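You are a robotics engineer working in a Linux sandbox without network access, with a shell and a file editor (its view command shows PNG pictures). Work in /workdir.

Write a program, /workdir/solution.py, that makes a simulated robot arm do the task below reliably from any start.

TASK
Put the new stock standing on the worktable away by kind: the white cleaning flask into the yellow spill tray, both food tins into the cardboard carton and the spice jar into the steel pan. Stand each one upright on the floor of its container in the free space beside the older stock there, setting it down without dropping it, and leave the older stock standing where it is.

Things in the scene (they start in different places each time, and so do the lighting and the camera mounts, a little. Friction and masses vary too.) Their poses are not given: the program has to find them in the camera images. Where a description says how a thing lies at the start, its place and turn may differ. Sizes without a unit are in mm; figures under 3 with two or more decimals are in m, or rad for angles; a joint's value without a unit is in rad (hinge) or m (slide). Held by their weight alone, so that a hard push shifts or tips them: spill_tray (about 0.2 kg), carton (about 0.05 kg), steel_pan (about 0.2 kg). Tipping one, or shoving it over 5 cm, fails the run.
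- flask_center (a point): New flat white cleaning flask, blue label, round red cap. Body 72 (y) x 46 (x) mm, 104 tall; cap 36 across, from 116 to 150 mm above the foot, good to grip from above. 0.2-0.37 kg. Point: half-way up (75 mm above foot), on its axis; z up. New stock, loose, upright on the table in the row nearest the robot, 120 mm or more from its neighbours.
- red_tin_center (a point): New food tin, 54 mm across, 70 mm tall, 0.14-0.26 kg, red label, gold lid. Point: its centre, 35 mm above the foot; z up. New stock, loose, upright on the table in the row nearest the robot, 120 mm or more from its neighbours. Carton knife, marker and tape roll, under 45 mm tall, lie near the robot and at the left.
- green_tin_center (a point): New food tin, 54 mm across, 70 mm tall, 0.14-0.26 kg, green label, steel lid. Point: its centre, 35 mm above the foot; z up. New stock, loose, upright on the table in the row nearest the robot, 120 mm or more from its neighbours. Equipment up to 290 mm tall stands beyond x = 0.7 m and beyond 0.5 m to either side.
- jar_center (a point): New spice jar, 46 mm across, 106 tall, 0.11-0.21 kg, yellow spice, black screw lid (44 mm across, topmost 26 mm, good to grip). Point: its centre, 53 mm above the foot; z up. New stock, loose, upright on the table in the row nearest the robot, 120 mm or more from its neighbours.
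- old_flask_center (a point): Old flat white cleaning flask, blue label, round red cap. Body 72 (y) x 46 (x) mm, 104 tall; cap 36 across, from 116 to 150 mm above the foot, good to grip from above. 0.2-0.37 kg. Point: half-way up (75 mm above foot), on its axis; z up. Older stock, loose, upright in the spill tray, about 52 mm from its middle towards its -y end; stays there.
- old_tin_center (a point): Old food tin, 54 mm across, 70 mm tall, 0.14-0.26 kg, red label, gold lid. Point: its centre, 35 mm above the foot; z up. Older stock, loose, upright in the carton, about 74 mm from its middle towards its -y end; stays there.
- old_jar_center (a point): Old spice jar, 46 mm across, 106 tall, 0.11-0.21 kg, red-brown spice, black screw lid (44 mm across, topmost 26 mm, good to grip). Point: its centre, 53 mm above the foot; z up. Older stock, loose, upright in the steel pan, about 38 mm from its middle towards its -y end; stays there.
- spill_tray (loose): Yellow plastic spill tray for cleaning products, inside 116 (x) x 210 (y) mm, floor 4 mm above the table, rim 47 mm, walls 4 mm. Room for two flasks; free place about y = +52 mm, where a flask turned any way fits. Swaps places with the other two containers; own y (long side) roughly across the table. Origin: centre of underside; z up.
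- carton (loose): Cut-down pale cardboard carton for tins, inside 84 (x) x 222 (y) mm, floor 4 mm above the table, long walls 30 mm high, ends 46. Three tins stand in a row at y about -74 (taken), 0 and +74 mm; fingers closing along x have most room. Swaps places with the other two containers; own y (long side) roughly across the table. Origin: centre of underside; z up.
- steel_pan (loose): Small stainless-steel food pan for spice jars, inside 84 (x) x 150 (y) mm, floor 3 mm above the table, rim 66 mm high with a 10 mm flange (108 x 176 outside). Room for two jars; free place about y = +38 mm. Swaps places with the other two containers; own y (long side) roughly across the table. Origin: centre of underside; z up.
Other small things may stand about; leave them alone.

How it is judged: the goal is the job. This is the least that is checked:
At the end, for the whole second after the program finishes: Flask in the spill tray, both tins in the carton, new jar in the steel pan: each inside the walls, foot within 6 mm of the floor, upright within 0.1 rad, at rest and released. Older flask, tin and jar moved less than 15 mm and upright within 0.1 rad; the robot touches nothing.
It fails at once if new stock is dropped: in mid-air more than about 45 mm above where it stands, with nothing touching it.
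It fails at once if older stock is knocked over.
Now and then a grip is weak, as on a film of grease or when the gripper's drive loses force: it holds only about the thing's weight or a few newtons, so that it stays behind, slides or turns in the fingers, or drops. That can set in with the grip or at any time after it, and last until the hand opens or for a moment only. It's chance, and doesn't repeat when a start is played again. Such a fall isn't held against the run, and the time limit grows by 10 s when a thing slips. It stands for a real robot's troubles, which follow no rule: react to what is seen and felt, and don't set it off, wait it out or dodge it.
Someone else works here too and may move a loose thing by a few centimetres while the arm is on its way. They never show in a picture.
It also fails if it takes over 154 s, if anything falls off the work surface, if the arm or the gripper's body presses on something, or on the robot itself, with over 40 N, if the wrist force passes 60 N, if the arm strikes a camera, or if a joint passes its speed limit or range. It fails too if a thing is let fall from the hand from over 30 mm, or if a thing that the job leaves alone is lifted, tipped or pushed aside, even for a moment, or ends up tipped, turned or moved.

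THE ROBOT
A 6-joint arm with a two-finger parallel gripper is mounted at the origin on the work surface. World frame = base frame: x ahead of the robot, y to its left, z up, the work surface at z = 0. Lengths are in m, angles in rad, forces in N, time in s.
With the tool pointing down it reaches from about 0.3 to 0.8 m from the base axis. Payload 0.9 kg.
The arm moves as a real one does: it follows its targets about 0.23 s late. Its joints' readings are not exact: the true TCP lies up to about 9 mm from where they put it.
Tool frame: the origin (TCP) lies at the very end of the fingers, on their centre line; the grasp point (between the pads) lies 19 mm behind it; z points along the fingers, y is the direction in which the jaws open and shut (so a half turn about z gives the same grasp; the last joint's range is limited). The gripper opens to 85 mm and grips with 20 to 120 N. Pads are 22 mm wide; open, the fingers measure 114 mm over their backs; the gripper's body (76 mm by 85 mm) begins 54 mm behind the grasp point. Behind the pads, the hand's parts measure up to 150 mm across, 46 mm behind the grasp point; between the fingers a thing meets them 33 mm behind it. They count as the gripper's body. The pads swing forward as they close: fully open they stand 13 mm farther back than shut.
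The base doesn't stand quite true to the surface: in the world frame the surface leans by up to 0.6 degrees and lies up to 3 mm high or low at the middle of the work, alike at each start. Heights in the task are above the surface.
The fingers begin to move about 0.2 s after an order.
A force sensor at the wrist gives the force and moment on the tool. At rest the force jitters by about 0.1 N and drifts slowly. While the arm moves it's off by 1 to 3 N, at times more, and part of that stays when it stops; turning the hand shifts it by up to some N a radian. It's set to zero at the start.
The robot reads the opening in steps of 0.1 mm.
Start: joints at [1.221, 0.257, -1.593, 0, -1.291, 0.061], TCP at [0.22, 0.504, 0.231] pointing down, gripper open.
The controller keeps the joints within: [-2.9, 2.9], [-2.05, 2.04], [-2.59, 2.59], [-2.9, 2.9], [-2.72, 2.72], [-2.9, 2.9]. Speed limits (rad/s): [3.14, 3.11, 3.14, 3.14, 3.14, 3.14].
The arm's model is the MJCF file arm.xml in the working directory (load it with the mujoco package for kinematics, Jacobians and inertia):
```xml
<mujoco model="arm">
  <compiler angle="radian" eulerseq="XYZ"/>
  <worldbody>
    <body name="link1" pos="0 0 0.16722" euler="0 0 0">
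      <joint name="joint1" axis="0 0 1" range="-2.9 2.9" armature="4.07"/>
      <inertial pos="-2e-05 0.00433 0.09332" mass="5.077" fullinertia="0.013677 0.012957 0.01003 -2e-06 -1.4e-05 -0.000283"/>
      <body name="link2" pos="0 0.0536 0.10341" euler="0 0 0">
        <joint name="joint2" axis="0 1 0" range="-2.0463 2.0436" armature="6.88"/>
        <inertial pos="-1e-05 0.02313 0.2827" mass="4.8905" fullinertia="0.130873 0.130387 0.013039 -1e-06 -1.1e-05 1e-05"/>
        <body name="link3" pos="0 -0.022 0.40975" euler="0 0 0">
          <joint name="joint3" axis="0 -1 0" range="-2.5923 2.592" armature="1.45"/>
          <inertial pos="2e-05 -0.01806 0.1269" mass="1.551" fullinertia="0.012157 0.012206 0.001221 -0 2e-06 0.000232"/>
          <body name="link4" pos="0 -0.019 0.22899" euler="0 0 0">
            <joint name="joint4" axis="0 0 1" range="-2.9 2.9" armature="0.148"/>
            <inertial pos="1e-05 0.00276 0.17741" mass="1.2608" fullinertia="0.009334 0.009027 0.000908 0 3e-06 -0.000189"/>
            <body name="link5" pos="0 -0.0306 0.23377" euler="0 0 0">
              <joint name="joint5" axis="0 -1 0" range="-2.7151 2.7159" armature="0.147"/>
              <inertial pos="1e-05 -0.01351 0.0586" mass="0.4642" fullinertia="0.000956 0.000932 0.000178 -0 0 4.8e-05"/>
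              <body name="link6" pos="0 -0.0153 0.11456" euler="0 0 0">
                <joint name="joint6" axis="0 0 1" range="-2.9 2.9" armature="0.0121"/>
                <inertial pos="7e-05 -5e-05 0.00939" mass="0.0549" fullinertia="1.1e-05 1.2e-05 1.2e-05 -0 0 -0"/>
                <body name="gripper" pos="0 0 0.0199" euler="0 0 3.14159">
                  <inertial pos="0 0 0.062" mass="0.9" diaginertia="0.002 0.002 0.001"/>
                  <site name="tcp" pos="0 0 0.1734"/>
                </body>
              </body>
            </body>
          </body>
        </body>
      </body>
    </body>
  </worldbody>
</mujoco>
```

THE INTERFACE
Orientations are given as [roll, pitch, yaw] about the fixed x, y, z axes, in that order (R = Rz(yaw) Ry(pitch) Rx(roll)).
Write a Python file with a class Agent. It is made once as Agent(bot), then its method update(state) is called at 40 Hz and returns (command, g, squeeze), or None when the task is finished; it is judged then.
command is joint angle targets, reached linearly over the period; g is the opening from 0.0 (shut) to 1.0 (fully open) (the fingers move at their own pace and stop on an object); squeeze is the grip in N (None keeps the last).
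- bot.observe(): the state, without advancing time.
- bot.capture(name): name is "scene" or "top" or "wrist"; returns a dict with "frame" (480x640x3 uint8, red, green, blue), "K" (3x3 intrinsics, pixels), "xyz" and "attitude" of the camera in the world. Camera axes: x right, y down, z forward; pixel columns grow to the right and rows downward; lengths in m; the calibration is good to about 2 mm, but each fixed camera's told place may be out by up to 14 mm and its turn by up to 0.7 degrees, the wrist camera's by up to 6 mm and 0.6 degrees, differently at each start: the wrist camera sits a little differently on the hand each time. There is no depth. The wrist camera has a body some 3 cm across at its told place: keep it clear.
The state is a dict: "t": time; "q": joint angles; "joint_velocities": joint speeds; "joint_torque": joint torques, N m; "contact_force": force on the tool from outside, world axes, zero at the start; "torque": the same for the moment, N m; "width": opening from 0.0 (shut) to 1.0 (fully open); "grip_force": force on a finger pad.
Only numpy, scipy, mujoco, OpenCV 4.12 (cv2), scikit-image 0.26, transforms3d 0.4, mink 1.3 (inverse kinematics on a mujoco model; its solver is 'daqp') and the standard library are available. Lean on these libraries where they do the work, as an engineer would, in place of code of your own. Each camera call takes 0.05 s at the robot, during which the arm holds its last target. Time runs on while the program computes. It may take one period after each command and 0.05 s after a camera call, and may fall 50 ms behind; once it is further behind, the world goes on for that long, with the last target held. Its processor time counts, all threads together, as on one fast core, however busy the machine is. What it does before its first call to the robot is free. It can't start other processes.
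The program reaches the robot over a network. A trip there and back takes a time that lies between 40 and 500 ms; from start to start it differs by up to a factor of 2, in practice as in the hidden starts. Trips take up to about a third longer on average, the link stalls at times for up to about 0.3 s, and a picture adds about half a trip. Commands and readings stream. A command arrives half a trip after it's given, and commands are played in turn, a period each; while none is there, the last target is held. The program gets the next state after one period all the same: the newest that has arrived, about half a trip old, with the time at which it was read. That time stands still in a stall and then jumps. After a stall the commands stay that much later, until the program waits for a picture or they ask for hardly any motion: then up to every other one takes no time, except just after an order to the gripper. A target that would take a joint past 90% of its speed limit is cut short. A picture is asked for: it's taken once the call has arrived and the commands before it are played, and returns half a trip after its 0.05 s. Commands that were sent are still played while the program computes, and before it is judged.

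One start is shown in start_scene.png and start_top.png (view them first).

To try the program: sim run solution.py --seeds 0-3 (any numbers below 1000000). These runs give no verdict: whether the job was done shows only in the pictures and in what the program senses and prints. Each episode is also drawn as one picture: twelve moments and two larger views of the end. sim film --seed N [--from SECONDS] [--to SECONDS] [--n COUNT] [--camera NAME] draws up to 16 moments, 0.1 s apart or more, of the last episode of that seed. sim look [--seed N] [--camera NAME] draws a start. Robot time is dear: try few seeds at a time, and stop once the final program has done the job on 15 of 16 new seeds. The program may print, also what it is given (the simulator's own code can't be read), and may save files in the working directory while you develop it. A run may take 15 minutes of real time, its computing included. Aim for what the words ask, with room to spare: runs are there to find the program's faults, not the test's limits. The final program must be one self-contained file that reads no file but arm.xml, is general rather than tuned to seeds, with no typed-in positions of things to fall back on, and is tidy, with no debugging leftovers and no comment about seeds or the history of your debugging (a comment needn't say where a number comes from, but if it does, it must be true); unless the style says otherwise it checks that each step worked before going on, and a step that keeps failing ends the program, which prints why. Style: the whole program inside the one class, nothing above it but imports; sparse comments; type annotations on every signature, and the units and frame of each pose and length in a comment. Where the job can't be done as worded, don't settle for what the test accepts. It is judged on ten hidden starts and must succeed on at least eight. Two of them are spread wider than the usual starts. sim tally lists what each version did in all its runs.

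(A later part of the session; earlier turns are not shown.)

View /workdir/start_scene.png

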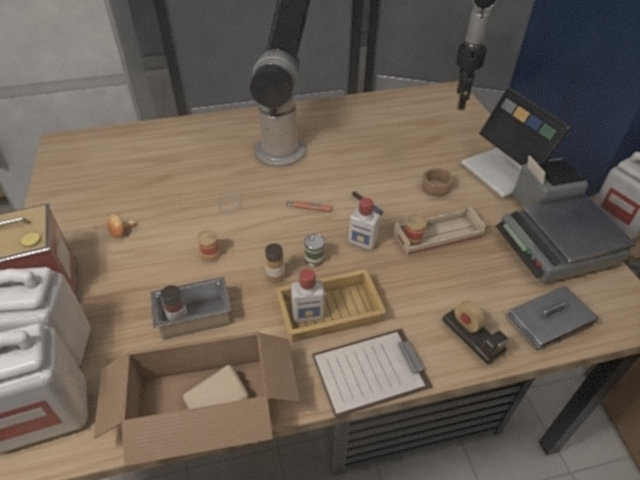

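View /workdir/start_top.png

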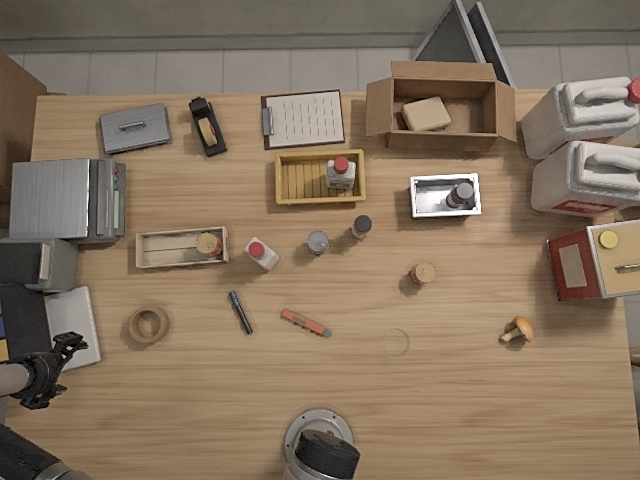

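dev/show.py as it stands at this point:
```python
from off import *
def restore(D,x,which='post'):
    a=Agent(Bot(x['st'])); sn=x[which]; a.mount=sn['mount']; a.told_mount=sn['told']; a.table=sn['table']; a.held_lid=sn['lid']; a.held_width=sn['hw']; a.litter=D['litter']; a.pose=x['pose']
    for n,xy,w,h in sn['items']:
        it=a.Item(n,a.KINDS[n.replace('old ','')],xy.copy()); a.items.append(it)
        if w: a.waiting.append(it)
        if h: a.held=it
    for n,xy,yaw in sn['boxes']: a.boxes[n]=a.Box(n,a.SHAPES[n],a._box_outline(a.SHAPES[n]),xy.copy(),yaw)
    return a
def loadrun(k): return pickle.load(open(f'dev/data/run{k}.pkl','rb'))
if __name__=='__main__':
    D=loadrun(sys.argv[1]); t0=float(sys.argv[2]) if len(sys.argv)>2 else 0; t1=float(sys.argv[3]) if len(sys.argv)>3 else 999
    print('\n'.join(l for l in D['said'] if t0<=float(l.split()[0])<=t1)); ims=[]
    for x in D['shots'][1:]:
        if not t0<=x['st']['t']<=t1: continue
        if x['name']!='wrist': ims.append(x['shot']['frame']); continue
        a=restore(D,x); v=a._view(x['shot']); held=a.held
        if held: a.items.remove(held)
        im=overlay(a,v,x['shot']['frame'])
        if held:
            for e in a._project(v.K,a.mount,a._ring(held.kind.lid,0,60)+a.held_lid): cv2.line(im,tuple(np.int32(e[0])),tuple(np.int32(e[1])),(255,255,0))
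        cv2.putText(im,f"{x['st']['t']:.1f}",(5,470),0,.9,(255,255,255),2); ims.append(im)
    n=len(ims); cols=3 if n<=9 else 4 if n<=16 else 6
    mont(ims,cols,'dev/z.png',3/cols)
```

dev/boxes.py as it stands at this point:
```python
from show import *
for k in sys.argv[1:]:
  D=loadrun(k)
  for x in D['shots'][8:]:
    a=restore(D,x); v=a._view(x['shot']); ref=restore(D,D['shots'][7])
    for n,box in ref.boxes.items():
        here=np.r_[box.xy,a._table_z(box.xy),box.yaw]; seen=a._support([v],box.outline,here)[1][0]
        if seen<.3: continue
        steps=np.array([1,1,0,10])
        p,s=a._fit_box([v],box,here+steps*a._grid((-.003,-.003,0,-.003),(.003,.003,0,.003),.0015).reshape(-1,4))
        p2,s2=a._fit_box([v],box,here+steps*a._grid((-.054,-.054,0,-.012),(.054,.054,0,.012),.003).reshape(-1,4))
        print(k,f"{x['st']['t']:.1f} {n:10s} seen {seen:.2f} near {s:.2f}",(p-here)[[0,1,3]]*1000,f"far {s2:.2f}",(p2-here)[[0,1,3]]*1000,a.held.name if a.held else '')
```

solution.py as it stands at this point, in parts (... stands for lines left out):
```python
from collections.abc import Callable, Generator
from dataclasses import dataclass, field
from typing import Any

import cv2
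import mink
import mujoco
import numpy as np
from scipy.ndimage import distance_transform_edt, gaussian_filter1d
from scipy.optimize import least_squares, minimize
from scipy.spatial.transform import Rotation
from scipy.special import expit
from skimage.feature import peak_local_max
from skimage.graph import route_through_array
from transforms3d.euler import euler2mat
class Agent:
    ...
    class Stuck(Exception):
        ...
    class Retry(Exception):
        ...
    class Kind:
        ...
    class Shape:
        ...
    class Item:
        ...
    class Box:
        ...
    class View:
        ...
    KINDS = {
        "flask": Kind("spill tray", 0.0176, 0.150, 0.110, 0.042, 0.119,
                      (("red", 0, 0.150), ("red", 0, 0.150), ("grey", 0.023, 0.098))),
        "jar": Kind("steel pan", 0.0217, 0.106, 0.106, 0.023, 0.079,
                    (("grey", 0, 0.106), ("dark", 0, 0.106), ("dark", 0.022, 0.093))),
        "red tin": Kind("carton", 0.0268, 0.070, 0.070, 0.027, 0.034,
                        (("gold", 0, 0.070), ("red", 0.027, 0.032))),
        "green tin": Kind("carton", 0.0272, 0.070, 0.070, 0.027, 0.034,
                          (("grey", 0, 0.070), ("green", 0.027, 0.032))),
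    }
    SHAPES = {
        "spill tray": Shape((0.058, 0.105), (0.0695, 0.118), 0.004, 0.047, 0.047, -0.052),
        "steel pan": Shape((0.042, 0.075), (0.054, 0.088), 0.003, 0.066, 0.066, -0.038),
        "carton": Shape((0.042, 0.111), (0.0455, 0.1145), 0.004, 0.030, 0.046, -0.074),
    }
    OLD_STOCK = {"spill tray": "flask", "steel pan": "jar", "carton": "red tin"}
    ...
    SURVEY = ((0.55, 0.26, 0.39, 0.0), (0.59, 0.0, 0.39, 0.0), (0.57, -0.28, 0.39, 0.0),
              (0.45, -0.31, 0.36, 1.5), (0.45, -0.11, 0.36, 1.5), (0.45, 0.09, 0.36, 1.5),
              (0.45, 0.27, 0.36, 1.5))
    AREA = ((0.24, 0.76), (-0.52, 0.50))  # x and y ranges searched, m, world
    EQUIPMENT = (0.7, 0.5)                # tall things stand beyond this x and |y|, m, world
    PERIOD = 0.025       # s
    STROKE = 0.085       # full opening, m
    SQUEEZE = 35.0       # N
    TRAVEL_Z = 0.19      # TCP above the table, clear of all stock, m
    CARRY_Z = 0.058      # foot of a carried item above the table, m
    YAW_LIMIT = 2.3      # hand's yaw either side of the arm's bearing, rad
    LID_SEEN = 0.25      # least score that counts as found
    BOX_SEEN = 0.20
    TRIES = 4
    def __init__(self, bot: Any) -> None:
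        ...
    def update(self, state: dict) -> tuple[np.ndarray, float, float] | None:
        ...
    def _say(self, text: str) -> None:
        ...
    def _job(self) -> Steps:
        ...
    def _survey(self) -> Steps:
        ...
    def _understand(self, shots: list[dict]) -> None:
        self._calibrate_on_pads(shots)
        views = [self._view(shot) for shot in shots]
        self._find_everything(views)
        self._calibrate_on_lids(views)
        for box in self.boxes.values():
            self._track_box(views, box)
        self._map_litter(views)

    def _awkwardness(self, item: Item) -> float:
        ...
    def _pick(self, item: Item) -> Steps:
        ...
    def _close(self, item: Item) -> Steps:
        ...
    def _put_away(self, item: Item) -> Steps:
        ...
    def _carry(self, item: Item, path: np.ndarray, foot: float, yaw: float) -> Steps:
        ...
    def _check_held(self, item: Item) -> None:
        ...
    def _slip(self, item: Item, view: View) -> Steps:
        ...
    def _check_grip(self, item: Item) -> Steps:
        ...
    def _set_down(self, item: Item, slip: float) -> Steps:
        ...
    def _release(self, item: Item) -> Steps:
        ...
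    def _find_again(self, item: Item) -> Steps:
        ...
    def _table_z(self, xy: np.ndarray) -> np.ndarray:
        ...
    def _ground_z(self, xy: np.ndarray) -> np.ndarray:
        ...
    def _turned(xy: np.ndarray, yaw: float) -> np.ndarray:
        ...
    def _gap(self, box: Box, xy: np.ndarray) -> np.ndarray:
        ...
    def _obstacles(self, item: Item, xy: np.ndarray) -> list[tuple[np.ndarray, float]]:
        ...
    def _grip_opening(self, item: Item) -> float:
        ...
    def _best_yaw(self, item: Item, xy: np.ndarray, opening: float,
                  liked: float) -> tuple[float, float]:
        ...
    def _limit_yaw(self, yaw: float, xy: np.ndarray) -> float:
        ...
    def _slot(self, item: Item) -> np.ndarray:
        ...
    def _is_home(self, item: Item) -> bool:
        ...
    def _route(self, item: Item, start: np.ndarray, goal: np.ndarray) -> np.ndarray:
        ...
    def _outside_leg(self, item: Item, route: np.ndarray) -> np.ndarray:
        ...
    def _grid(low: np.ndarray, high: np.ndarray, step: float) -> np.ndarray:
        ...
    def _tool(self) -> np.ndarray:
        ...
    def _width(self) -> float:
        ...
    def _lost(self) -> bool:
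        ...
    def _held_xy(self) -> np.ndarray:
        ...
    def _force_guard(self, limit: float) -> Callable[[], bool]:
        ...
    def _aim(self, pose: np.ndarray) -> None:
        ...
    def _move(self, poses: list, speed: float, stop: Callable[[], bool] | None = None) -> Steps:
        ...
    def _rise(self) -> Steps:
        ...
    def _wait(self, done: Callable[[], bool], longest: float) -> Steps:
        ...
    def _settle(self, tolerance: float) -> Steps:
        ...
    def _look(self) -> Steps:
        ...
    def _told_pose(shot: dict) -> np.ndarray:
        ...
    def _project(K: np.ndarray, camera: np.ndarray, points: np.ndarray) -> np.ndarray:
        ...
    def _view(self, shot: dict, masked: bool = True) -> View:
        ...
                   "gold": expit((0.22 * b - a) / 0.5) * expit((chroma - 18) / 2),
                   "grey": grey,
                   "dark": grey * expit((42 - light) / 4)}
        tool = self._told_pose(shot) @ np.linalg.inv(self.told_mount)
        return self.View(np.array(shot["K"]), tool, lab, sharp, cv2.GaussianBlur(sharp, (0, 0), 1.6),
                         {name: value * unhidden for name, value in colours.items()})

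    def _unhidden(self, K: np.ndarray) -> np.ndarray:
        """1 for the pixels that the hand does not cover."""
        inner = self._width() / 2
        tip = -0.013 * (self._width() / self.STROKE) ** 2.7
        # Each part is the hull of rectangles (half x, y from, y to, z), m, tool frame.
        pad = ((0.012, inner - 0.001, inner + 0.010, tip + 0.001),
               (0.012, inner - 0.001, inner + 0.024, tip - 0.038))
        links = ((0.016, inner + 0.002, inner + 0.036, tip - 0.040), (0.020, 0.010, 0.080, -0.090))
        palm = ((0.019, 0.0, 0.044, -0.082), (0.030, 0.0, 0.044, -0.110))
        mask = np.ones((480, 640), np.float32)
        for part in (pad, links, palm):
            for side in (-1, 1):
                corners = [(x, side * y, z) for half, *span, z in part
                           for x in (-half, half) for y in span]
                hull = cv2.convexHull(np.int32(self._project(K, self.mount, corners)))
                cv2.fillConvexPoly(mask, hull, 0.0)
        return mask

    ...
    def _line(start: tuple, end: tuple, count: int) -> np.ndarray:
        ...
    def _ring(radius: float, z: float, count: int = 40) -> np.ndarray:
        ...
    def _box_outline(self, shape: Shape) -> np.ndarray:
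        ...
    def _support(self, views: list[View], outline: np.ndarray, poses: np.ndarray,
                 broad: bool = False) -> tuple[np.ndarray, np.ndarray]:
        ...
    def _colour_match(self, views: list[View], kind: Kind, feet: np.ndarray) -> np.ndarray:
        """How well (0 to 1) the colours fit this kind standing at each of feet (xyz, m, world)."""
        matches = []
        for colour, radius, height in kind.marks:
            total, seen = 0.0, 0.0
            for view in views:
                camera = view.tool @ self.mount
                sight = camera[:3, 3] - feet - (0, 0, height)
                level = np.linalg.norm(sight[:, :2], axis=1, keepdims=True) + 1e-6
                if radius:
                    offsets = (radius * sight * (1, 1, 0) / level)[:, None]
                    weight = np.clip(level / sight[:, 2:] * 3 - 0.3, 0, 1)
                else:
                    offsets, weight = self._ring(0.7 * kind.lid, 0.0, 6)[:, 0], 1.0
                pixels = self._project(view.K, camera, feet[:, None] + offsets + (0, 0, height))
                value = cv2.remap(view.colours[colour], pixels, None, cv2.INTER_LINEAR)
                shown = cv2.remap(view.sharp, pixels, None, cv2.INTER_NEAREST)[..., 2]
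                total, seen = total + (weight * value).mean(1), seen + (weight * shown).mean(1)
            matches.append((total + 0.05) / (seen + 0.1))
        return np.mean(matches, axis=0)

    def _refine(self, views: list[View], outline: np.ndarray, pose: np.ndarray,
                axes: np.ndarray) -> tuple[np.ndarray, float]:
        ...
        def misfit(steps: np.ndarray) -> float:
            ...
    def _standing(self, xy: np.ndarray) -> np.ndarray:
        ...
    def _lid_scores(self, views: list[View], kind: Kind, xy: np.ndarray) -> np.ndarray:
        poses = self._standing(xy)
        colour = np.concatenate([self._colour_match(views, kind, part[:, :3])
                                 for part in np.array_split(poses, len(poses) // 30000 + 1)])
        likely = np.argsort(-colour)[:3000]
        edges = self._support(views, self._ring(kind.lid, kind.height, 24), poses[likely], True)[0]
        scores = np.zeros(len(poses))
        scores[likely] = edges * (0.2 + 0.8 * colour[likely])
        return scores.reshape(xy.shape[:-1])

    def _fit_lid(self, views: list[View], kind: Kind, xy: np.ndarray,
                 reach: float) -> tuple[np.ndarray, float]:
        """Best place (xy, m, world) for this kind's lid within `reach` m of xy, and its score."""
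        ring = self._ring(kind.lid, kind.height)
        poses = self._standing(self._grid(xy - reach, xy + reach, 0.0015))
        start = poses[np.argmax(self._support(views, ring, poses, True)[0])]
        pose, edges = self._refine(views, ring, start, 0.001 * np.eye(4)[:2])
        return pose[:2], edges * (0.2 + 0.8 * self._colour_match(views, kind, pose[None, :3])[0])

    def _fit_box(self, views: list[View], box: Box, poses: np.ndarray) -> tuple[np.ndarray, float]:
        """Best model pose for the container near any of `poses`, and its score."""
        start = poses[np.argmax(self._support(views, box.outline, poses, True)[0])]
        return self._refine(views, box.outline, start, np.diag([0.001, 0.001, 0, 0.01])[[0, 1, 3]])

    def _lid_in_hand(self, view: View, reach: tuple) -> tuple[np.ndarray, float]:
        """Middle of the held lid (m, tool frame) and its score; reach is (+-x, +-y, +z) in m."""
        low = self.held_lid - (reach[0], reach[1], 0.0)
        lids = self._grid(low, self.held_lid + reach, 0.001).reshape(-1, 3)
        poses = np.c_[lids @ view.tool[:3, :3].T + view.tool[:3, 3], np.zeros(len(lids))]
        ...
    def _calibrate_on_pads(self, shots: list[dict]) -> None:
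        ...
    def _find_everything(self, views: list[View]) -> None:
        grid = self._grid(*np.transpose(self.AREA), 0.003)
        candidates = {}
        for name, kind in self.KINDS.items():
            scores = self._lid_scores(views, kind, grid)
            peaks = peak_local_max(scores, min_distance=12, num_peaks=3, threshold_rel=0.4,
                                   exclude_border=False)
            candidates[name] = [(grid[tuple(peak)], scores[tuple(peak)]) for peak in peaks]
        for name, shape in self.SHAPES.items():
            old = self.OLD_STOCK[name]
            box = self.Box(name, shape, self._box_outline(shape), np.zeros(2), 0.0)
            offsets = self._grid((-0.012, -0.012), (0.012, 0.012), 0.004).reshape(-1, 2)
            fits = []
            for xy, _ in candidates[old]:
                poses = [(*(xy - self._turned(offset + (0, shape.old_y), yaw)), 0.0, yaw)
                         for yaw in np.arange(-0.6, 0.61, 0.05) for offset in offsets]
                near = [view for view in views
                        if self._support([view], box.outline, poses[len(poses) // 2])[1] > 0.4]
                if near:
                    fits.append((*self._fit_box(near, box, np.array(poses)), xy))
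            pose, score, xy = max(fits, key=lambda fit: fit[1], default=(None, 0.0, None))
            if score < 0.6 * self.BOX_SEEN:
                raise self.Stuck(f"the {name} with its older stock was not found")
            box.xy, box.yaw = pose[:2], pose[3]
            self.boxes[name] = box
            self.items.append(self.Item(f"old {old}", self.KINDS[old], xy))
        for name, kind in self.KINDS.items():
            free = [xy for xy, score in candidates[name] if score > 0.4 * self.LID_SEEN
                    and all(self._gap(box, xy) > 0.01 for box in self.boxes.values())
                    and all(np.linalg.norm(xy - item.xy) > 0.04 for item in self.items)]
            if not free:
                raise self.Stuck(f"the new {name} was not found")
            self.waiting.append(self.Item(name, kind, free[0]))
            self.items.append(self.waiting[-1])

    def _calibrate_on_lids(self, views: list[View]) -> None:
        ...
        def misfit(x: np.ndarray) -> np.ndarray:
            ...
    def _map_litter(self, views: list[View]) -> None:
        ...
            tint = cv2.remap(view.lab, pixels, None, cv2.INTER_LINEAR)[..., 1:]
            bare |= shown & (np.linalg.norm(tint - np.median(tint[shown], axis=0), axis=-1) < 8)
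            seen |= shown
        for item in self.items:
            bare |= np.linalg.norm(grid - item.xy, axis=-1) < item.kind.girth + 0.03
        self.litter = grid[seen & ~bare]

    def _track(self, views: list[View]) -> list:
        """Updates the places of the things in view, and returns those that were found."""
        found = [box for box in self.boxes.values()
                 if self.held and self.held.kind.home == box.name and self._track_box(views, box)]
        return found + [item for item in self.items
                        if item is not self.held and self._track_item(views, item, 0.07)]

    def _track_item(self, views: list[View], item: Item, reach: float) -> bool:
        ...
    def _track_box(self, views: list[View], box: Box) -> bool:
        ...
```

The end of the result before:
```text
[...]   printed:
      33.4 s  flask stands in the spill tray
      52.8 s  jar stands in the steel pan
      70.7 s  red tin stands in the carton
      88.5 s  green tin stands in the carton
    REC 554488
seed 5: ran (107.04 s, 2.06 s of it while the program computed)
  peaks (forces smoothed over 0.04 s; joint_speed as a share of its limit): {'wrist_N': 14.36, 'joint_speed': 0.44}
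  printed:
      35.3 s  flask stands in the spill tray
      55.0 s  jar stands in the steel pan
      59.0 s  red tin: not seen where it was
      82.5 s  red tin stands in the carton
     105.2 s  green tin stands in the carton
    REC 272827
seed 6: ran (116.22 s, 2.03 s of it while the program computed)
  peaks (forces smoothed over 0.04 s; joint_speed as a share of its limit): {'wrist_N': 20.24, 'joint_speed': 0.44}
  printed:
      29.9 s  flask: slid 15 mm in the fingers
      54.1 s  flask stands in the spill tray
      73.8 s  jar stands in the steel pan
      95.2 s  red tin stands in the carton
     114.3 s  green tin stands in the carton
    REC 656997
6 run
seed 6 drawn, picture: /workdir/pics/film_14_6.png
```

```bash
cd /workdir; python dev/show.py 1 55 70; cp dev/z.png dev/za.png; python dev/show.py 5 58 66;  cp dev/z.png dev/zb.png; python dev/show.py 2 43 52; cp dev/z.png dev/zc.png; python dev/show.py 3 86 97;cp dev/z.png dev/zd.png; python dev/show.py 6 20 28; cp dev/z.png dev/ze.png
python - <<'E'
import cv2,numpy as np
cv2.imwrite('dev/z.png',np.vstack([cv2.imread(f'dev/z{c}.png')[:480] for c in 'abcde']))
E
for k in 2 3 4 5 6; do python dev/show.py $k | grep release; done;python - <<'E'
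import cv2,numpy as np
cv2.imwrite('dev/z.png',np.vstack([cv2.imread(f'dev/z{c}.png')[:480] for c in 'abcde']))
E
```

View /workdir/dev/z.png

```text
  56.9    track 
  56.9 red tin: not seen where it was
  62.8 giving up: the red tin is not standing anywhere near
  59.0    track 
  59.0 red tin: not seen where it was
  64.5    track old red tin 1.4, red tin 0.0
  44.8    inhand [ -2.   0. -31.] 0.46 w 35.1 gf 36
  47.1    inhand [ -2.   0. -30.] 0.44 w 35.0 gf 35
  51.9    inhand [ -1.   0. -25.] 0.43 w 34.8 gf 37
  86.2    track green tin 1.5
  89.3    inhand [  2.   1. -36.] 0.51 w 53.1 gf 37
  91.5    inhand [  1.   1. -35.] 0.51 w 53.0 gf 37
  95.4    inhand [  1.   1. -32.] 0.51 w 53.0 gf 43
  20.3    track flask 0.2, jar 1.1
  21.5    track flask 0.0, jar 0.2
  24.2    inhand [ -2.   0. -31.] 0.43 w 35.0 gf 36
  26.4    inhand [ -3.   0. -16.] 0.44 w 34.5 gf 39
  35.5    release dz -0.7 F [-3.4  0.6  3.8]
  54.5    release dz 9.4 F [-2.1 -2.1  2.4]
  74.8    release dz -0.8 F [-2.4 -0.9  0.4]
  93.9    release dz -2.4 F [-3.7  0.   1.8]
 111.7    release dz -0.5 F [-3.3  1.2  2.6]
  36.1    release dz -2.1 F [-0.9 -1.7  1.4]
  59.0    release dz -0.7 F [-1.1 -3.1  1.9]
  79.4    release dz -0.5 F [-0.8 -1.4  3.3]
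  98.5    release dz 2.7 F [-0.6 -0.9  4.6]
 120.7    release dz -0.5 F [-1.3 -1.   2.9]
  31.8    release dz 0.9 F [2.2 4.6 0.7]
  51.0    release dz 0.4 F [2.9 5.7 2.3]
  68.7    release dz -0.0 F [2.4 6.4 4.7]
  86.5    release dz 0.6 F [2.8 4.8 2.6]
  33.6    release dz -0.3 F [ 3.  -2.8  0.2]
  52.9    release dz -1.0 F [ 2.2 -3.2  3.9]
  80.4    release dz -0.3 F [-0.   0.8  4.6]
 103.1    release dz 2.3 F [ 2.3 -3.3  3.1]
  29.4    release dz 13.5 F [-2.8 -0.   3.8]
  52.2    release dz -0.2 F [-1.7 -6.5  1.3]
  71.9    release dz -1.3 F [-1.6 -6.7  3.9]
  92.9    release dz 0.7 F [ 1.1 -7.3  2.7]
 111.9    release dz -1.6 F [-1.1 -6.2  3.7]
```

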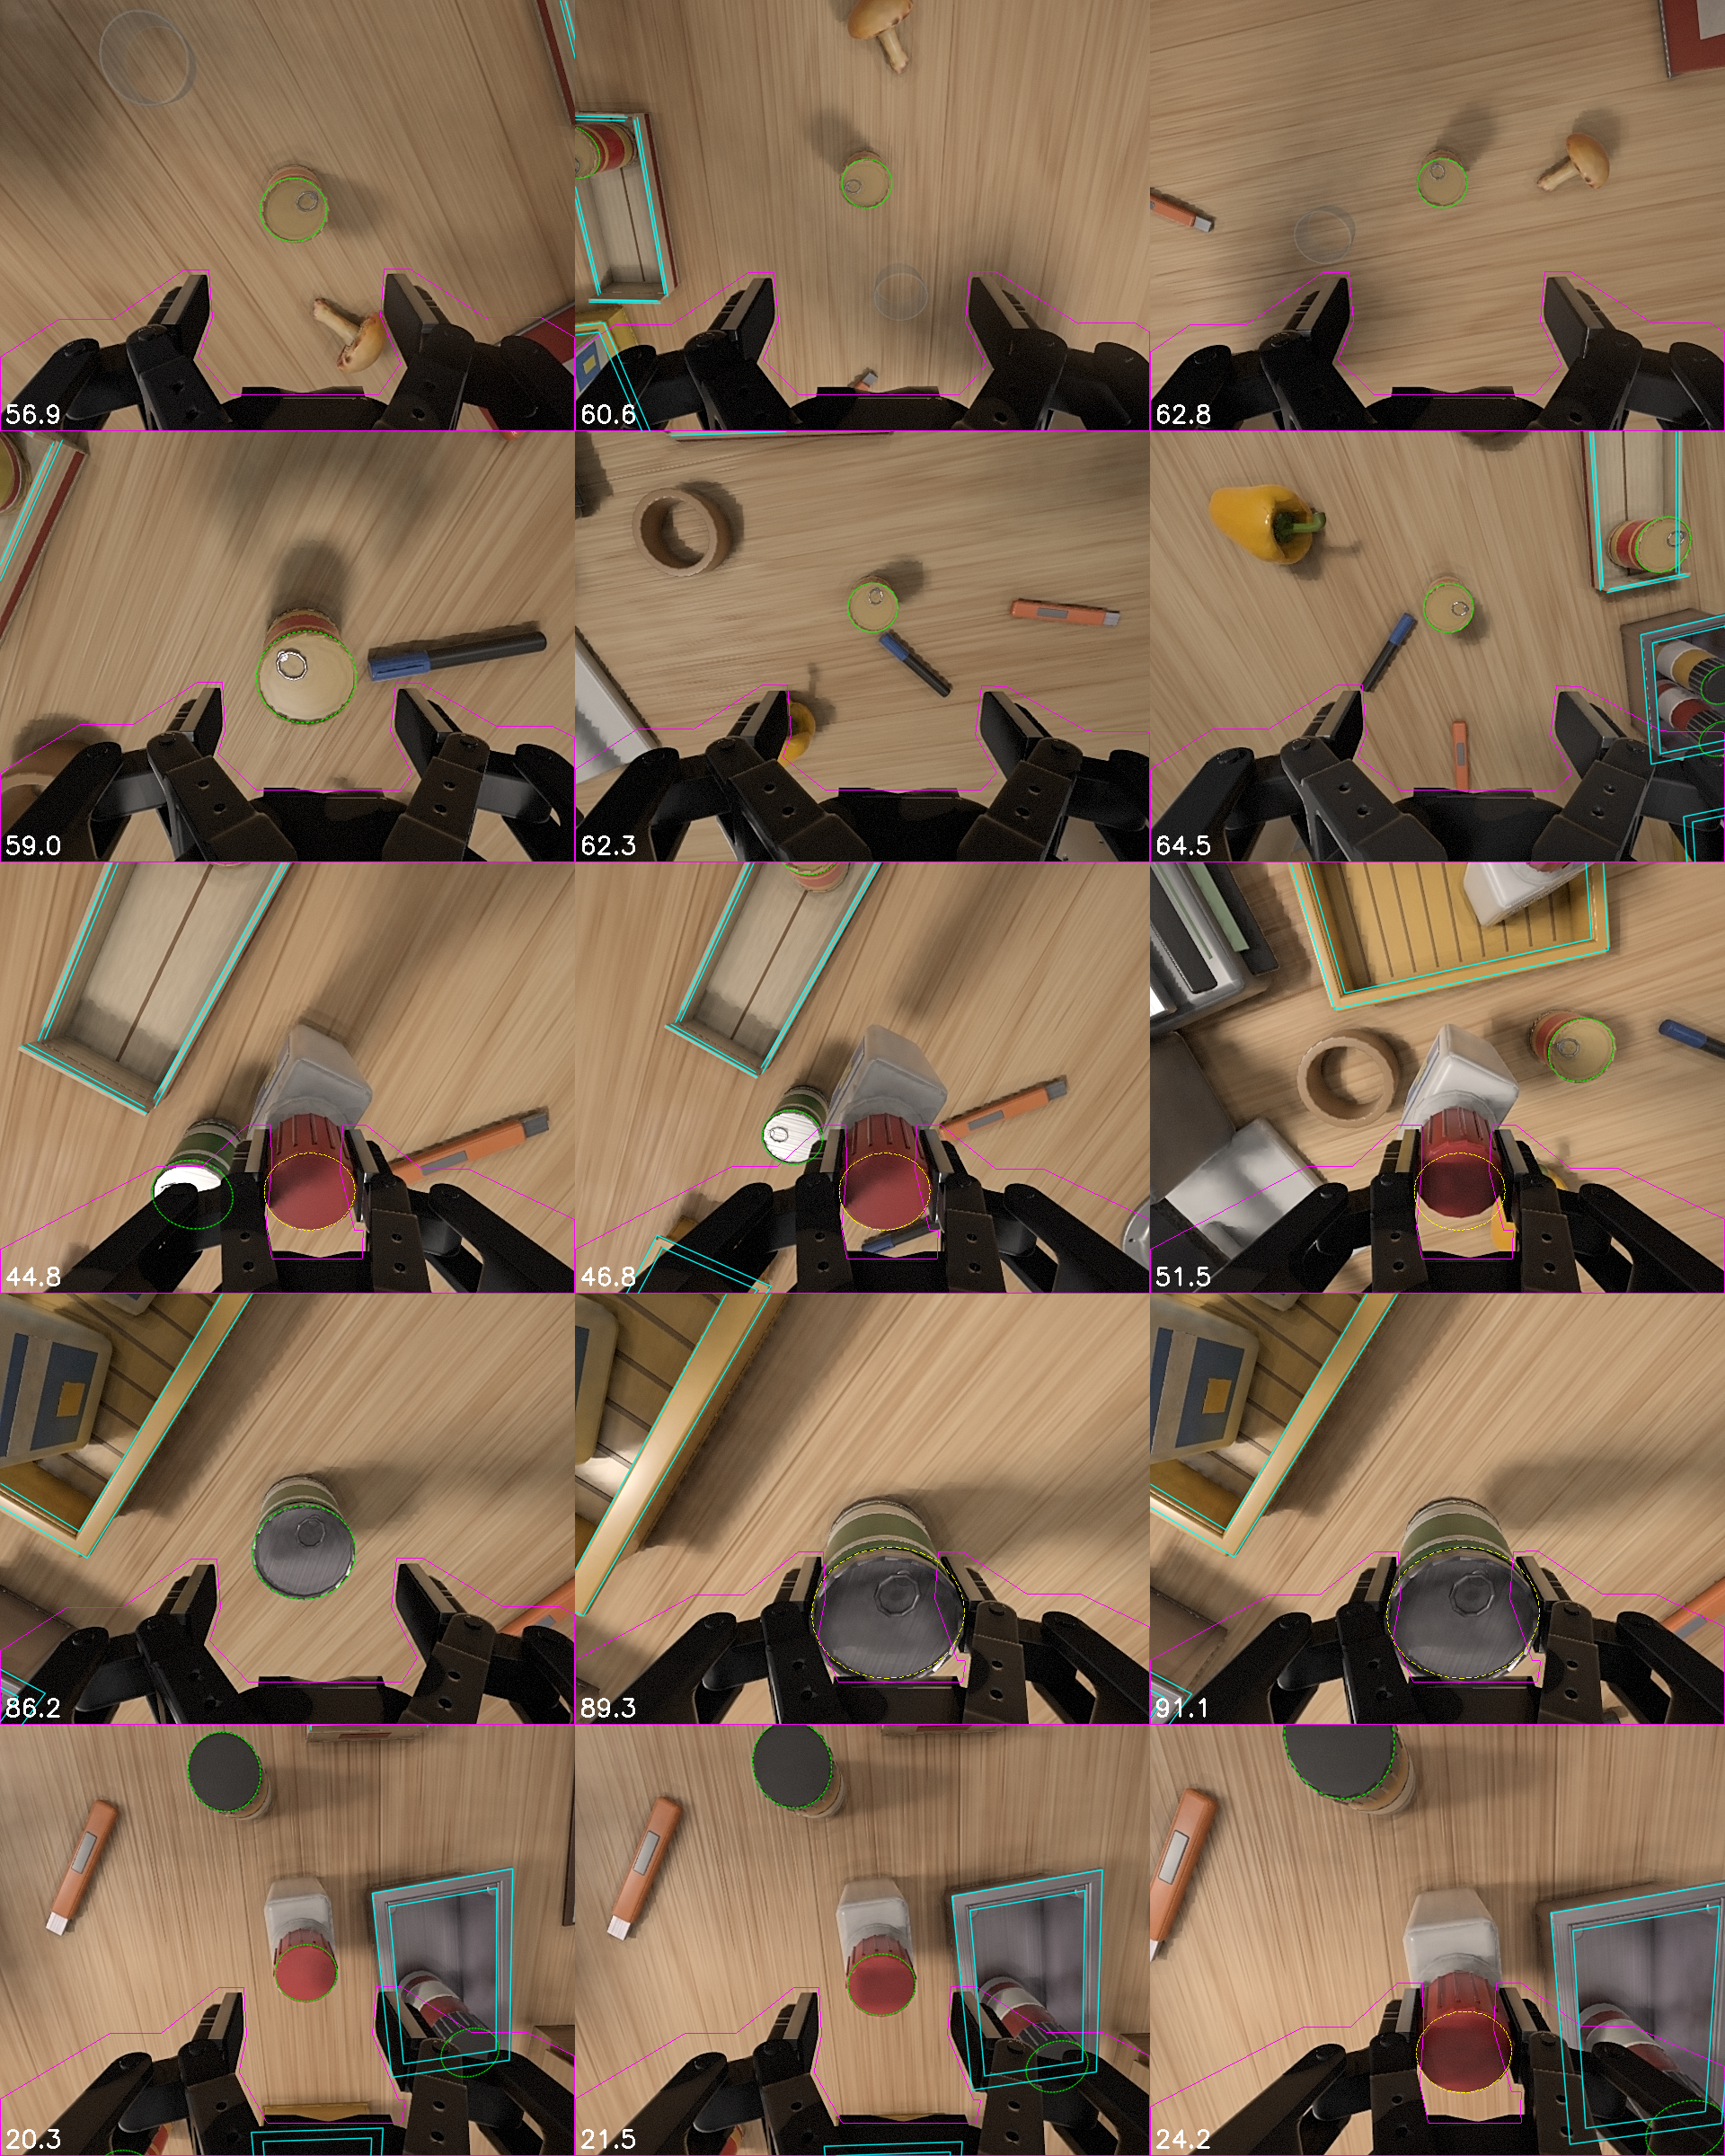

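```bash
cd /workdir; cat > dev/slips.py <<'E'
from show import *
for k in sys.argv[1:]:
    D=loadrun(k); hold=0; last=None
    for st,p,o in D['log']:
        if o>0: hold=0; last=None; continue
        if st['grip_force']>20: hold+=1
        if hold>4:
            cur=(st['width']*85,st['grip_force'])
            if last and (abs(cur[0]-last[0])>.15 or abs(cur[1]-last[1])>1.5): print(k,f"{st['t']:.2f} w {cur[0]:.1f} gf {cur[1]:.1f}",st['contact_force'],p[:3]*1000); last=cur
            if not last: last=cur
E
python dev/slips.py 0 1 2 3 4 5 6
cat > dev/lids.py <<'E'
from show import *
rows={}
for k in sys.argv[1:]:
  D=loadrun(k)
  for i,x in enumerate(D['shots'][8:]):
    if x['name']!='wrist': continue
    a=restore(D,x); v=a._view(x['shot'])
    for it in a.items:
        ring=a._ring(it.kind.lid,it.kind.height); P=a._standing(it.xy)
        if it is a.held or a._support([v],ring,P)[1]<.8: continue
        xy,s=a._fit_lid([v],it.kind,it.xy,.0045); P=a._standing(xy)
        e=a._support([v],ring,P)[0][0]; c=a._colour_match([v],it.kind,P[:,:3])[0]
        g=a._grid(it.xy-.07,it.xy+.07,.002).reshape(-1,2)
        for o in a.items: g=g[np.linalg.norm(g-o.xy,axis=1)>(.04 if o is not it else .012)]
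        fx,fs=a._fit_lid([v],it.kind,g[np.argmax(a._lid_scores([v],it.kind,g))],.003); P2=a._standing(fx)
        rows.setdefault(it.name.replace('old ',''),[]).append((e,c,s,a._support([v],ring,P2)[0][0],a._colour_match([v],it.kind,P2[:,:3])[0],fs,np.linalg.norm(it.xy-a.pose[:2]),int(k),x['st']['t']))
np.set_printoptions(precision=2)
for n,r in rows.items():
    r=np.array(r); print(n,len(r),'edge,colour,score | rival edge,colour,score | dist'); print(np.percentile(r[:,:6],[0,5,25,50,75,95,100],axis=0)); print(r[np.argsort(r[:,2]-r[:,5])[:5]])
E
python dev/lids.py 0 1 2 3 4 5 6
```

```text
1 22.89 w 35.3 gf 20.1 [1.4 1.5 0.3] [573.6 124.3 117.5]
1 22.94 w 35.4 gf 15.6 [ 1.8  1.7 -0.2] [573.6 124.3 118.7]
1 23.39 w 35.4 gf 13.7 [ 0.7  1.2 -2. ] [573.6 124.3 156.3]
1 23.42 w 35.0 gf 38.7 [ 1.   1.7 -2.9] [573.6 124.3 158.3]
1 40.67 w 43.2 gf 21.4 [-6.9  3.9 -0.2] [466.5  17.3  75.5]
2 48.62 w 35.0 gf 34.2 [-2.6  0.5 -3.9] [392.6 133.1 197.8]
2 48.65 w 35.0 gf 32.7 [-3.2  1.4 -3.7] [390.9 136.6 197.8]
2 48.67 w 35.0 gf 30.5 [-3.6  1.3 -3.6] [388.9 139.9 197.8]
2 48.70 w 34.8 gf 37.3 [-3.1  0.7 -4.6] [386.6 143.  197.7]
3 46.35 w 43.0 gf 30.9 [-0.8 -1.7 -1.9] [ 368.1 -246.2  134.4]
3 46.38 w 43.0 gf 29.2 [-0.5 -1.4 -1.8] [ 368.1 -246.2  134.5]
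3 93.58 w 53.3 gf 28.5 [-0.8 -2.6 -2.2] [ 469.  -246.1   90.2]
3 93.61 w 53.3 gf 20.5 [-1.  -2.4 -1.1] [ 467.7 -249.8   90.2]
3 93.63 w 53.4 gf 17.5 [-0.  -3.3 -2.2] [ 466.6 -253.5   90.2]
3 93.67 w 53.0 gf 43.9 [ 1.1 -2.9 -3.7] [ 465.7 -257.4   90.2]
4 78.04 w 53.0 gf 37.1 [ 4.   5.  -1.7] [430.9 -56.4  61.2]
6 24.63 w 35.4 gf 16.4 [-1.   0.  -0.3] [533.3 -42.5 116.8]
6 25.26 w 35.4 gf 14.7 [-1.6  0.4 -1.4] [533.3 -42.5 162.8]
6 25.31 w 35.4 gf 13.1 [-1.6  0.3 -0.2] [533.3 -42.5 166.8]
6 25.36 w 35.4 gf 11.5 [-2.2  0.9 -0.4] [533.3 -42.5 168.8]
6 25.38 w 34.5 gf 40.8 [-0.6  0.2 -4.2] [533.3 -42.5 170.7]
6 25.40 w 34.5 gf 38.6 [-1.5  0.2 -2.7] [533.3 -42.5 172.3]
flask 47 edge,colour,score | rival edge,colour,score | dist
[[0.56 0.82 0.51 0.17 0.09 0.1 ]
 [0.58 0.86 0.55 0.19 0.17 0.11]
 [0.61 0.93 0.58 0.25 0.45 0.16]
 [0.63 0.94 0.6  0.31 0.78 0.23]
 [0.65 0.94 0.61 0.35 0.91 0.29]
 [0.69 0.95 0.64 0.66 0.94 0.5 ]
 [0.7  0.95 0.65 0.69 0.94 0.61]]
[[ 0.69  0.93  0.65  0.69  0.93  0.61  0.    6.   33.85]
 [ 0.69  0.93  0.65  0.68  0.93  0.58  0.    6.   36.13]
 [ 0.66  0.93  0.62  0.66  0.93  0.55  0.02  3.   19.97]
 [ 0.57  0.95  0.55  0.32  0.93  0.3   0.    2.   62.51]
 [ 0.62  0.95  0.59  0.36  0.92  0.34  0.16  2.   57.62]]
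jar 57 edge,colour,score | rival edge,colour,score | dist
[[0.33 0.62 0.29 0.11 0.34 0.09]
 [0.37 0.65 0.32 0.15 0.36 0.12]
 [0.43 0.7  0.36 0.18 0.52 0.14]
 [0.52 0.78 0.44 0.24 0.63 0.16]
 [0.59 0.89 0.47 0.29 0.8  0.19]
 [0.63 0.94 0.49 0.37 0.9  0.23]
 [0.65 0.95 0.52 0.62 0.92 0.42]]
[[ 0.62  0.71  0.48  0.62  0.7   0.42  0.12  6.   36.13]
 [ 0.59  0.76  0.48  0.59  0.74  0.41  0.    0.   40.42]
 [ 0.33  0.87  0.29  0.21  0.88  0.19  0.    0.   58.65]
 [ 0.43  0.67  0.32  0.27  0.62  0.19  0.11  2.   28.63]
 [ 0.38  0.94  0.36  0.24  0.9   0.22  0.    3.   60.96]]
red tin 76 edge,colour,score | rival edge,colour,score | dist
[[0.29 0.32 0.13 0.11 0.2  0.05]
 [0.41 0.37 0.21 0.14 0.23 0.07]
 [0.48 0.44 0.28 0.19 0.36 0.1 ]
 [0.51 0.49 0.3  0.26 0.44 0.14]
 [0.54 0.6  0.35 0.32 0.52 0.18]
 [0.55 0.78 0.42 0.53 0.83 0.33]
 [0.57 0.85 0.44 0.59 0.87 0.4 ]]
[[  0.5    0.67   0.37   0.5    0.87   0.4    0.19   2.    76.47]
 [  0.51   0.65   0.37   0.49   0.87   0.39   0.19   2.    71.25]
 [  0.54   0.39   0.28   0.53   0.5    0.28   0.2    6.    54.13]
 [  0.53   0.46   0.3    0.53   0.46   0.28   0.11   3.   102.14]
 [  0.57   0.43   0.31   0.56   0.41   0.28   0.2    6.    48.62]]
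green tin 29 edge,colour,score | rival edge,colour,score | dist
[[0.46 0.51 0.31 0.2  0.28 0.1 ]
 [0.46 0.53 0.32 0.22 0.31 0.11]
 [0.54 0.58 0.36 0.25 0.41 0.14]
 [0.56 0.61 0.39 0.29 0.51 0.16]
 [0.58 0.8  0.48 0.33 0.54 0.2 ]
 [0.64 0.95 0.59 0.55 0.79 0.32]
 [0.66 0.95 0.63 0.57 0.97 0.33]]
[[  0.54   0.51   0.33   0.55   0.54   0.33   0.     6.    99.28]
 [  0.58   0.53   0.36   0.57   0.53   0.32   0.     4.    72.8 ]
 [  0.54   0.61   0.37   0.54   0.6    0.32   0.     3.   104.44]
 [  0.56   0.56   0.36   0.35   0.55   0.22   0.     3.   102.14]
 [  0.46   0.65   0.33   0.3    0.54   0.19   0.     0.   100.44]]
```

```bash
cd /workdir; python - <<'E'
s=open('solution.py').read()
def rep(a,b):
    global s
    assert s.count(a)==1,(s.count(a),a); s=s.replace(a,b)
rep("weight = np.clip(level / sight[:, 2:] * 3 - 0.3, 0, 1)","weight = np.clip(level / sight[:, 2:] * 4 - 1.3, 0, 1)  # pale if glancing")
rep("return pose[:2], edges * (0.2 + 0.8 * self._colour_match(views, kind, pose[None, :3])[0])","return pose[:2], edges * (0.5 + 0.5 * self._colour_match(views, kind, pose[None, :3])[0])")
rep("scores[likely] = edges * (0.2 + 0.8 * colour[likely])","scores[likely] = edges * (0.3 + 0.7 * colour[likely])")
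rep("""    def _fit_box(self, views: list[View], box: Box, poses: np.ndarray) -> tuple[np.ndarray, float]:
        \"\"\"Best model pose for the container near any of `poses`, and its score.\"\"\"
        start = poses[np.argmax(self._support(views, box.outline, poses, True)[0])]
        return self._refine(views, box.outline, start, np.diag([0.001, 0.001, 0, 0.01])[[0, 1, 3]])
""","""    def _fit_box(self, views: list[View], outline: np.ndarray,
                 poses: np.ndarray) -> tuple[np.ndarray, float]:
        \"\"\"Best model pose for a container's outline near any of `poses`, and its score.\"\"\"
        starts = poses[np.argsort(-self._support(views, outline, poses, True)[0])[:3]]
        axes = np.diag([0.001, 0.001, 0, 0.01])[[0, 1, 3]]
        return max((self._refine(views, outline, start, axes) for start in starts),
                   key=lambda fit: fit[1])
""")
rep("self._fit_box(near, box, np.array(poses))","self._fit_box(near, box.outline, np.array(poses))")
i=s.index("    def _track(self, views")
s=s[:i]+'''    def _track_stock(self, views: list[View]) -> list[Item]:
        """Updates the places of the items in view, and returns those that were found."""
        return [item for item in self.items if item is not self.held
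                and self._track_item(views, item, 0.06 if item in self.waiting else 0.0)]

    def _track_item(self, views: list[View], item: Item, reach: float) -> bool:
        """Looks for the item where it was, and up to `reach` m away."""
        kind = item.kind
        ring = self._ring(kind.lid, kind.height)
        if self._support(views, ring, self._standing(item.xy))[1] < 0.75:
            return False
        xy, score = self._fit_lid(views, kind, item.xy, 0.0045)
        if reach:
            grid = self._grid(item.xy - reach, item.xy + reach, 0.002).reshape(-1, 2)
            for other in self.items:
                if other is not item and other is not self.held:
                    grid = grid[np.linalg.norm(grid - other.xy, axis=1) > 0.042]
            far_xy, far_score = self._fit_lid(
                views, kind, grid[np.argmax(self._lid_scores(views, kind, grid))], 0.003)
            if far_score > max(score, self.LID_SEEN) + 0.04:
                xy, score = far_xy, far_score
        if score > self.LID_SEEN:
            item.xy = xy
        return score > self.LID_SEEN

    def _track_box(self, views: list[View], box: Box, reach: float) -> bool:
        """Looks for the container with its stock where it was, and up to `reach` m away."""
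        inside = [item for item in self.items
                  if item is not self.held and self._gap(box, item.xy) < 0]
        places = [self._turned(item.xy - box.xy, -box.yaw) for item in inside]
        outline = np.concatenate([box.outline] + [
            self._ring(item.kind.lid, item.kind.height, 20) + (*place, box.shape.floor)
            for item, place in zip(inside, places)])
        here = np.r_[box.xy, self._table_z(box.xy), box.yaw]
        if self._support(views, outline, here)[1] < 0.25:
            return False
        spread = np.array([0.003, 0.003, 0.0, 0.002])
        pose, score = self._fit_box(views, outline, here + (1, 1, 0, 10) * self._grid(
            -spread, spread, 0.001).reshape(-1, 4))
        if reach and score < 1.6 * self.BOX_SEEN:
            spread = np.array([reach, reach, 0.0, 0.015])
            far_pose, far_score = self._fit_box(views, outline, here + (1, 1, 0, 15) * self._grid(
                -spread, spread, 0.003).reshape(-1, 4))
            if far_score > max(score, self.BOX_SEEN) + 0.07:
                pose, score = far_pose, far_score
        if score < self.BOX_SEEN:
            return False
        box.xy, box.yaw = pose[:2], pose[3]
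        for item, place in zip(inside, places):
            item.xy = box.xy + self._turned(place, box.yaw)
        return True
'''
rep("self._track_box(views, box)\n        self._map_litter","self._track_box(views, box, 0.0)\n        self._map_litter")
rep('''    def _unhidden(self, K''','''    def _past_held(self, view: View) -> View:
        """The view with the held item blanked out."""
        kind = self.held.kind
        body = np.concatenate([self._ring(radius + 0.002, kind.height - height)[:, 0] for radius, height
                               in ((kind.girth, 0), (kind.girth, kind.shoulder), (kind.lid, kind.height))])
        hull = cv2.convexHull(np.int32(self._project(view.K, self.mount, body + self.held_lid)))
        sharp, broad = (cv2.fillConvexPoly(edges.copy(), hull, 0) for edges in (view.sharp, view.broad))
        return replace(view, sharp=sharp, broad=broad)

    def _unhidden(self, K''')
rep("import dataclass, field","import dataclass, field, replace")
open('solution.py','w').write(s)
E
cat > dev/boxes.py <<'E'
from show import *
rng=np.random.default_rng(0); np.set_printoptions(precision=1)
tot=[]
for k in sys.argv[1:]:
  D=loadrun(k); S=D['shots']
  for i,x in enumerate(S):
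    if i<8 or x['name']!='wrist': continue
    a=restore(D,x,'pre')
    if not a.held: continue
    b=a.boxes[a.held.kind.home]; gap=a._gap(b,a.pose[:2])
    if gap>a.held.kind.girth+.035 or a.pose[2]<a.held.kind.hold+.03: continue
    v=a._past_held(a._view(x['shot'])); sc=[]
    f=a._fit_box
    def spy(*q):
        r=f(*q); sc.append(round(float(r[1]),2)); return r
    a._fit_box=spy
    x0=b.xy.copy(); ok=a._track_box([v],b,.054); ref=a._slot(a.held); res=[]; first=list(sc)
    if gap>0:
      for j in range(3):
        a=restore(D,x,'pre'); b2=a.boxes[b.name]; th=rng.uniform(0,6.3); d=rng.uniform(.015,.045)*np.array([np.cos(th),np.sin(th)]); dy=rng.uniform(-.12,.12)
        for it in a.items:
            if it is not a.held and a._gap(b2,it.xy)<0: it.xy=b2.xy+d+a._turned(it.xy-b2.xy,dy)
        b2.xy=b2.xy+d; b2.yaw+=dy; t=time.process_time(); o=a._track_box([v],b2,.054); t=time.process_time()-t
        res.append(round(np.linalg.norm(a._slot(a.held)-ref)*1000) if o else -1)
      tot+=res
    print(k,f"{x['st']['t']:.1f} {b.name:10s} gap {gap*1000:.0f}",ok,first,(b.xy-x0)*1000,res)
tot=np.array(tot); print('good',np.mean((tot>=0)&(tot<5)),'none',np.mean(tot<0),'wrong',np.mean(tot>=5),t)
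E
python dev/boxes.py 0 1 2 3 4 5 6
```

```text
0 30.0 spill tray gap 65 True [0.42] [-0.6  0.8] [0, 0, 0]
0 32.3 spill tray gap -69 True [0.36] [ 1.  -2.3] []
0 49.9 steel pan  gap 47 True [0.47] [-3.6 -1.1] [0, 0, 0]
0 52.7 steel pan  gap -54 True [0.45] [2.  0.2] []
0 71.4 carton     gap 48 True [0.37] [-0.8  1.3] [0, 0, 0]
0 73.5 carton     gap -45 True [0.39] [-3.3 -0.8] []
0 92.4 carton     gap 50 True [0.33] [-1.1 -0.2] [0, -1, -1]
0 94.4 carton     gap -45 True [0.38] [-0.   0.9] []
1 24.1 spill tray gap 68 False [] [0. 0.] [-1, -1, -1]
1 27.2 spill tray gap 63 True [0.38] [-1.2  1. ] [-1, 0, 0]
1 29.2 spill tray gap -69 True [0.44] [-0.6  0.2] []
1 44.8 steel pan  gap 43 True [0.42] [-1.6 -0.2] [0, 0, 0]
1 47.4 steel pan  gap -54 True [0.48] [-0.3  1.7] []
2 28.6 steel pan  gap 46 True [0.39] [-0.4  1.8] [0, 1, 0]
2 31.5 steel pan  gap -54 True [0.41] [-0.3 -0.2] []
2 51.5 spill tray gap 66 True [0.4] [-3.2 -3.4] [3, 3, 6]
2 66.8 spill tray gap 64 True [0.39] [0.5 1.6] [0, 0, 0]
2 69.3 spill tray gap 64 True [0.4] [-2.8 -3.6] [3, 3, 3]
2 71.2 spill tray gap -69 True [0.33] [-1.6 -0.2] []
2 88.4 carton     gap 53 True [0.42] [-0.3  3.6] [0, 0, 0]
2 90.1 carton     gap -45 True [0.38] [-3.1 -0.9] []
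2 104.1 carton     gap 61 False [] [0. 0.] [-1, -1, -1]
2 106.2 carton     gap 51 True [0.28, 0.28] [-1.9  0.5] [0, -1, 0]
2 107.9 carton     gap -45 True [0.36] [0.3 1.3] []
3 30.0 spill tray gap 64 True [0.42] [-0.8  0.8] [-1, 0, -1]
3 32.3 spill tray gap -69 True [0.44] [-0.4  0.3] []
3 52.1 steel pan  gap 46 True [0.41] [-3.2  2.1] [0, 0, 0]
3 54.9 steel pan  gap -54 True [0.41] [ 0.3 -3.6] []
3 73.5 carton     gap 49 True [0.41] [-0.7  1.5] [0, 0, 0]
3 75.5 carton     gap -45 True [0.39] [ 0.3 -0.4] []
3 94.9 carton     gap 48 True [0.33] [0.7 3.6] [3, 3, 5]
3 112.8 carton     gap 47 True [0.42] [0.1 0.3] [0, 0, 0]
3 114.6 carton     gap 47 True [0.34] [0.1 0.6] [5, 5, 0]
3 116.7 carton     gap -45 True [0.36] [-0.5  0.7] []
4 26.3 spill tray gap 65 True [0.37] [-2.8  2.6] [5, 0, 0]
4 28.3 spill tray gap -67 True [0.35] [1.7 0.7] []
4 44.7 steel pan  gap 47 True [0.42] [-0.7  2.1] [0, 0, 0]
4 47.3 steel pan  gap -54 True [0.36] [-0.6 -3.2] []
4 63.4 carton     gap 52 True [0.41] [-2.3  3.2] [3, 0, 0]
4 65.2 carton     gap -45 True [0.45] [-2.2  1.2] []
4 81.4 carton     gap 50 True [0.41] [2.4 1.8] [0, 1, 0]
4 83.2 carton     gap -45 True [0.42] [1.1 0. ] []
5 28.0 spill tray gap 64 True [0.48] [ 0.3 -0.8] [0, 0, 0]
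5 30.0 spill tray gap -68 True [0.52] [0.  0.1] []
5 46.2 steel pan  gap 48 True [0.39] [-0.6  2.2] [1, 0, 1]
5 48.9 steel pan  gap -54 True [0.43] [-0.4 -1.7] []
5 74.8 carton     gap 50 True [0.43] [-3.1 -1.1] [0, 0, 0]
5 76.6 carton     gap -45 True [0.41] [1.7 1.5] []
5 97.7 carton     gap 50 True [0.37] [0.3 1.2] [3, 0, 3]
5 99.6 carton     gap -45 True [0.4] [-0.6  0.7] []
6 46.4 spill tray gap 67 True [0.4] [ 0.5 -0.4] [0, 0, -1]
6 48.6 spill tray gap -69 True [0.43] [-0.2  0.4] []
6 64.9 steel pan  gap 44 True [0.45] [0.1 2. ] [0, 0, 0]
6 67.6 steel pan  gap -54 True [0.45] [-0.7 -2.9] []
6 87.3 carton     gap 47 True [0.38] [-3. -0.] [2, 2, 2]
6 89.3 carton     gap -45 True [0.41] [ 1.  -2.9] []
6 106.2 carton     gap 48 True [0.39] [-1.  2.] [4, 0, 4]
6 108.0 carton     gap -45 True [0.37] [-1.9  0.8] []
good 0.8125 none 0.13541666666666666 wrong 0.052083333333333336 0.11533557499999958
```

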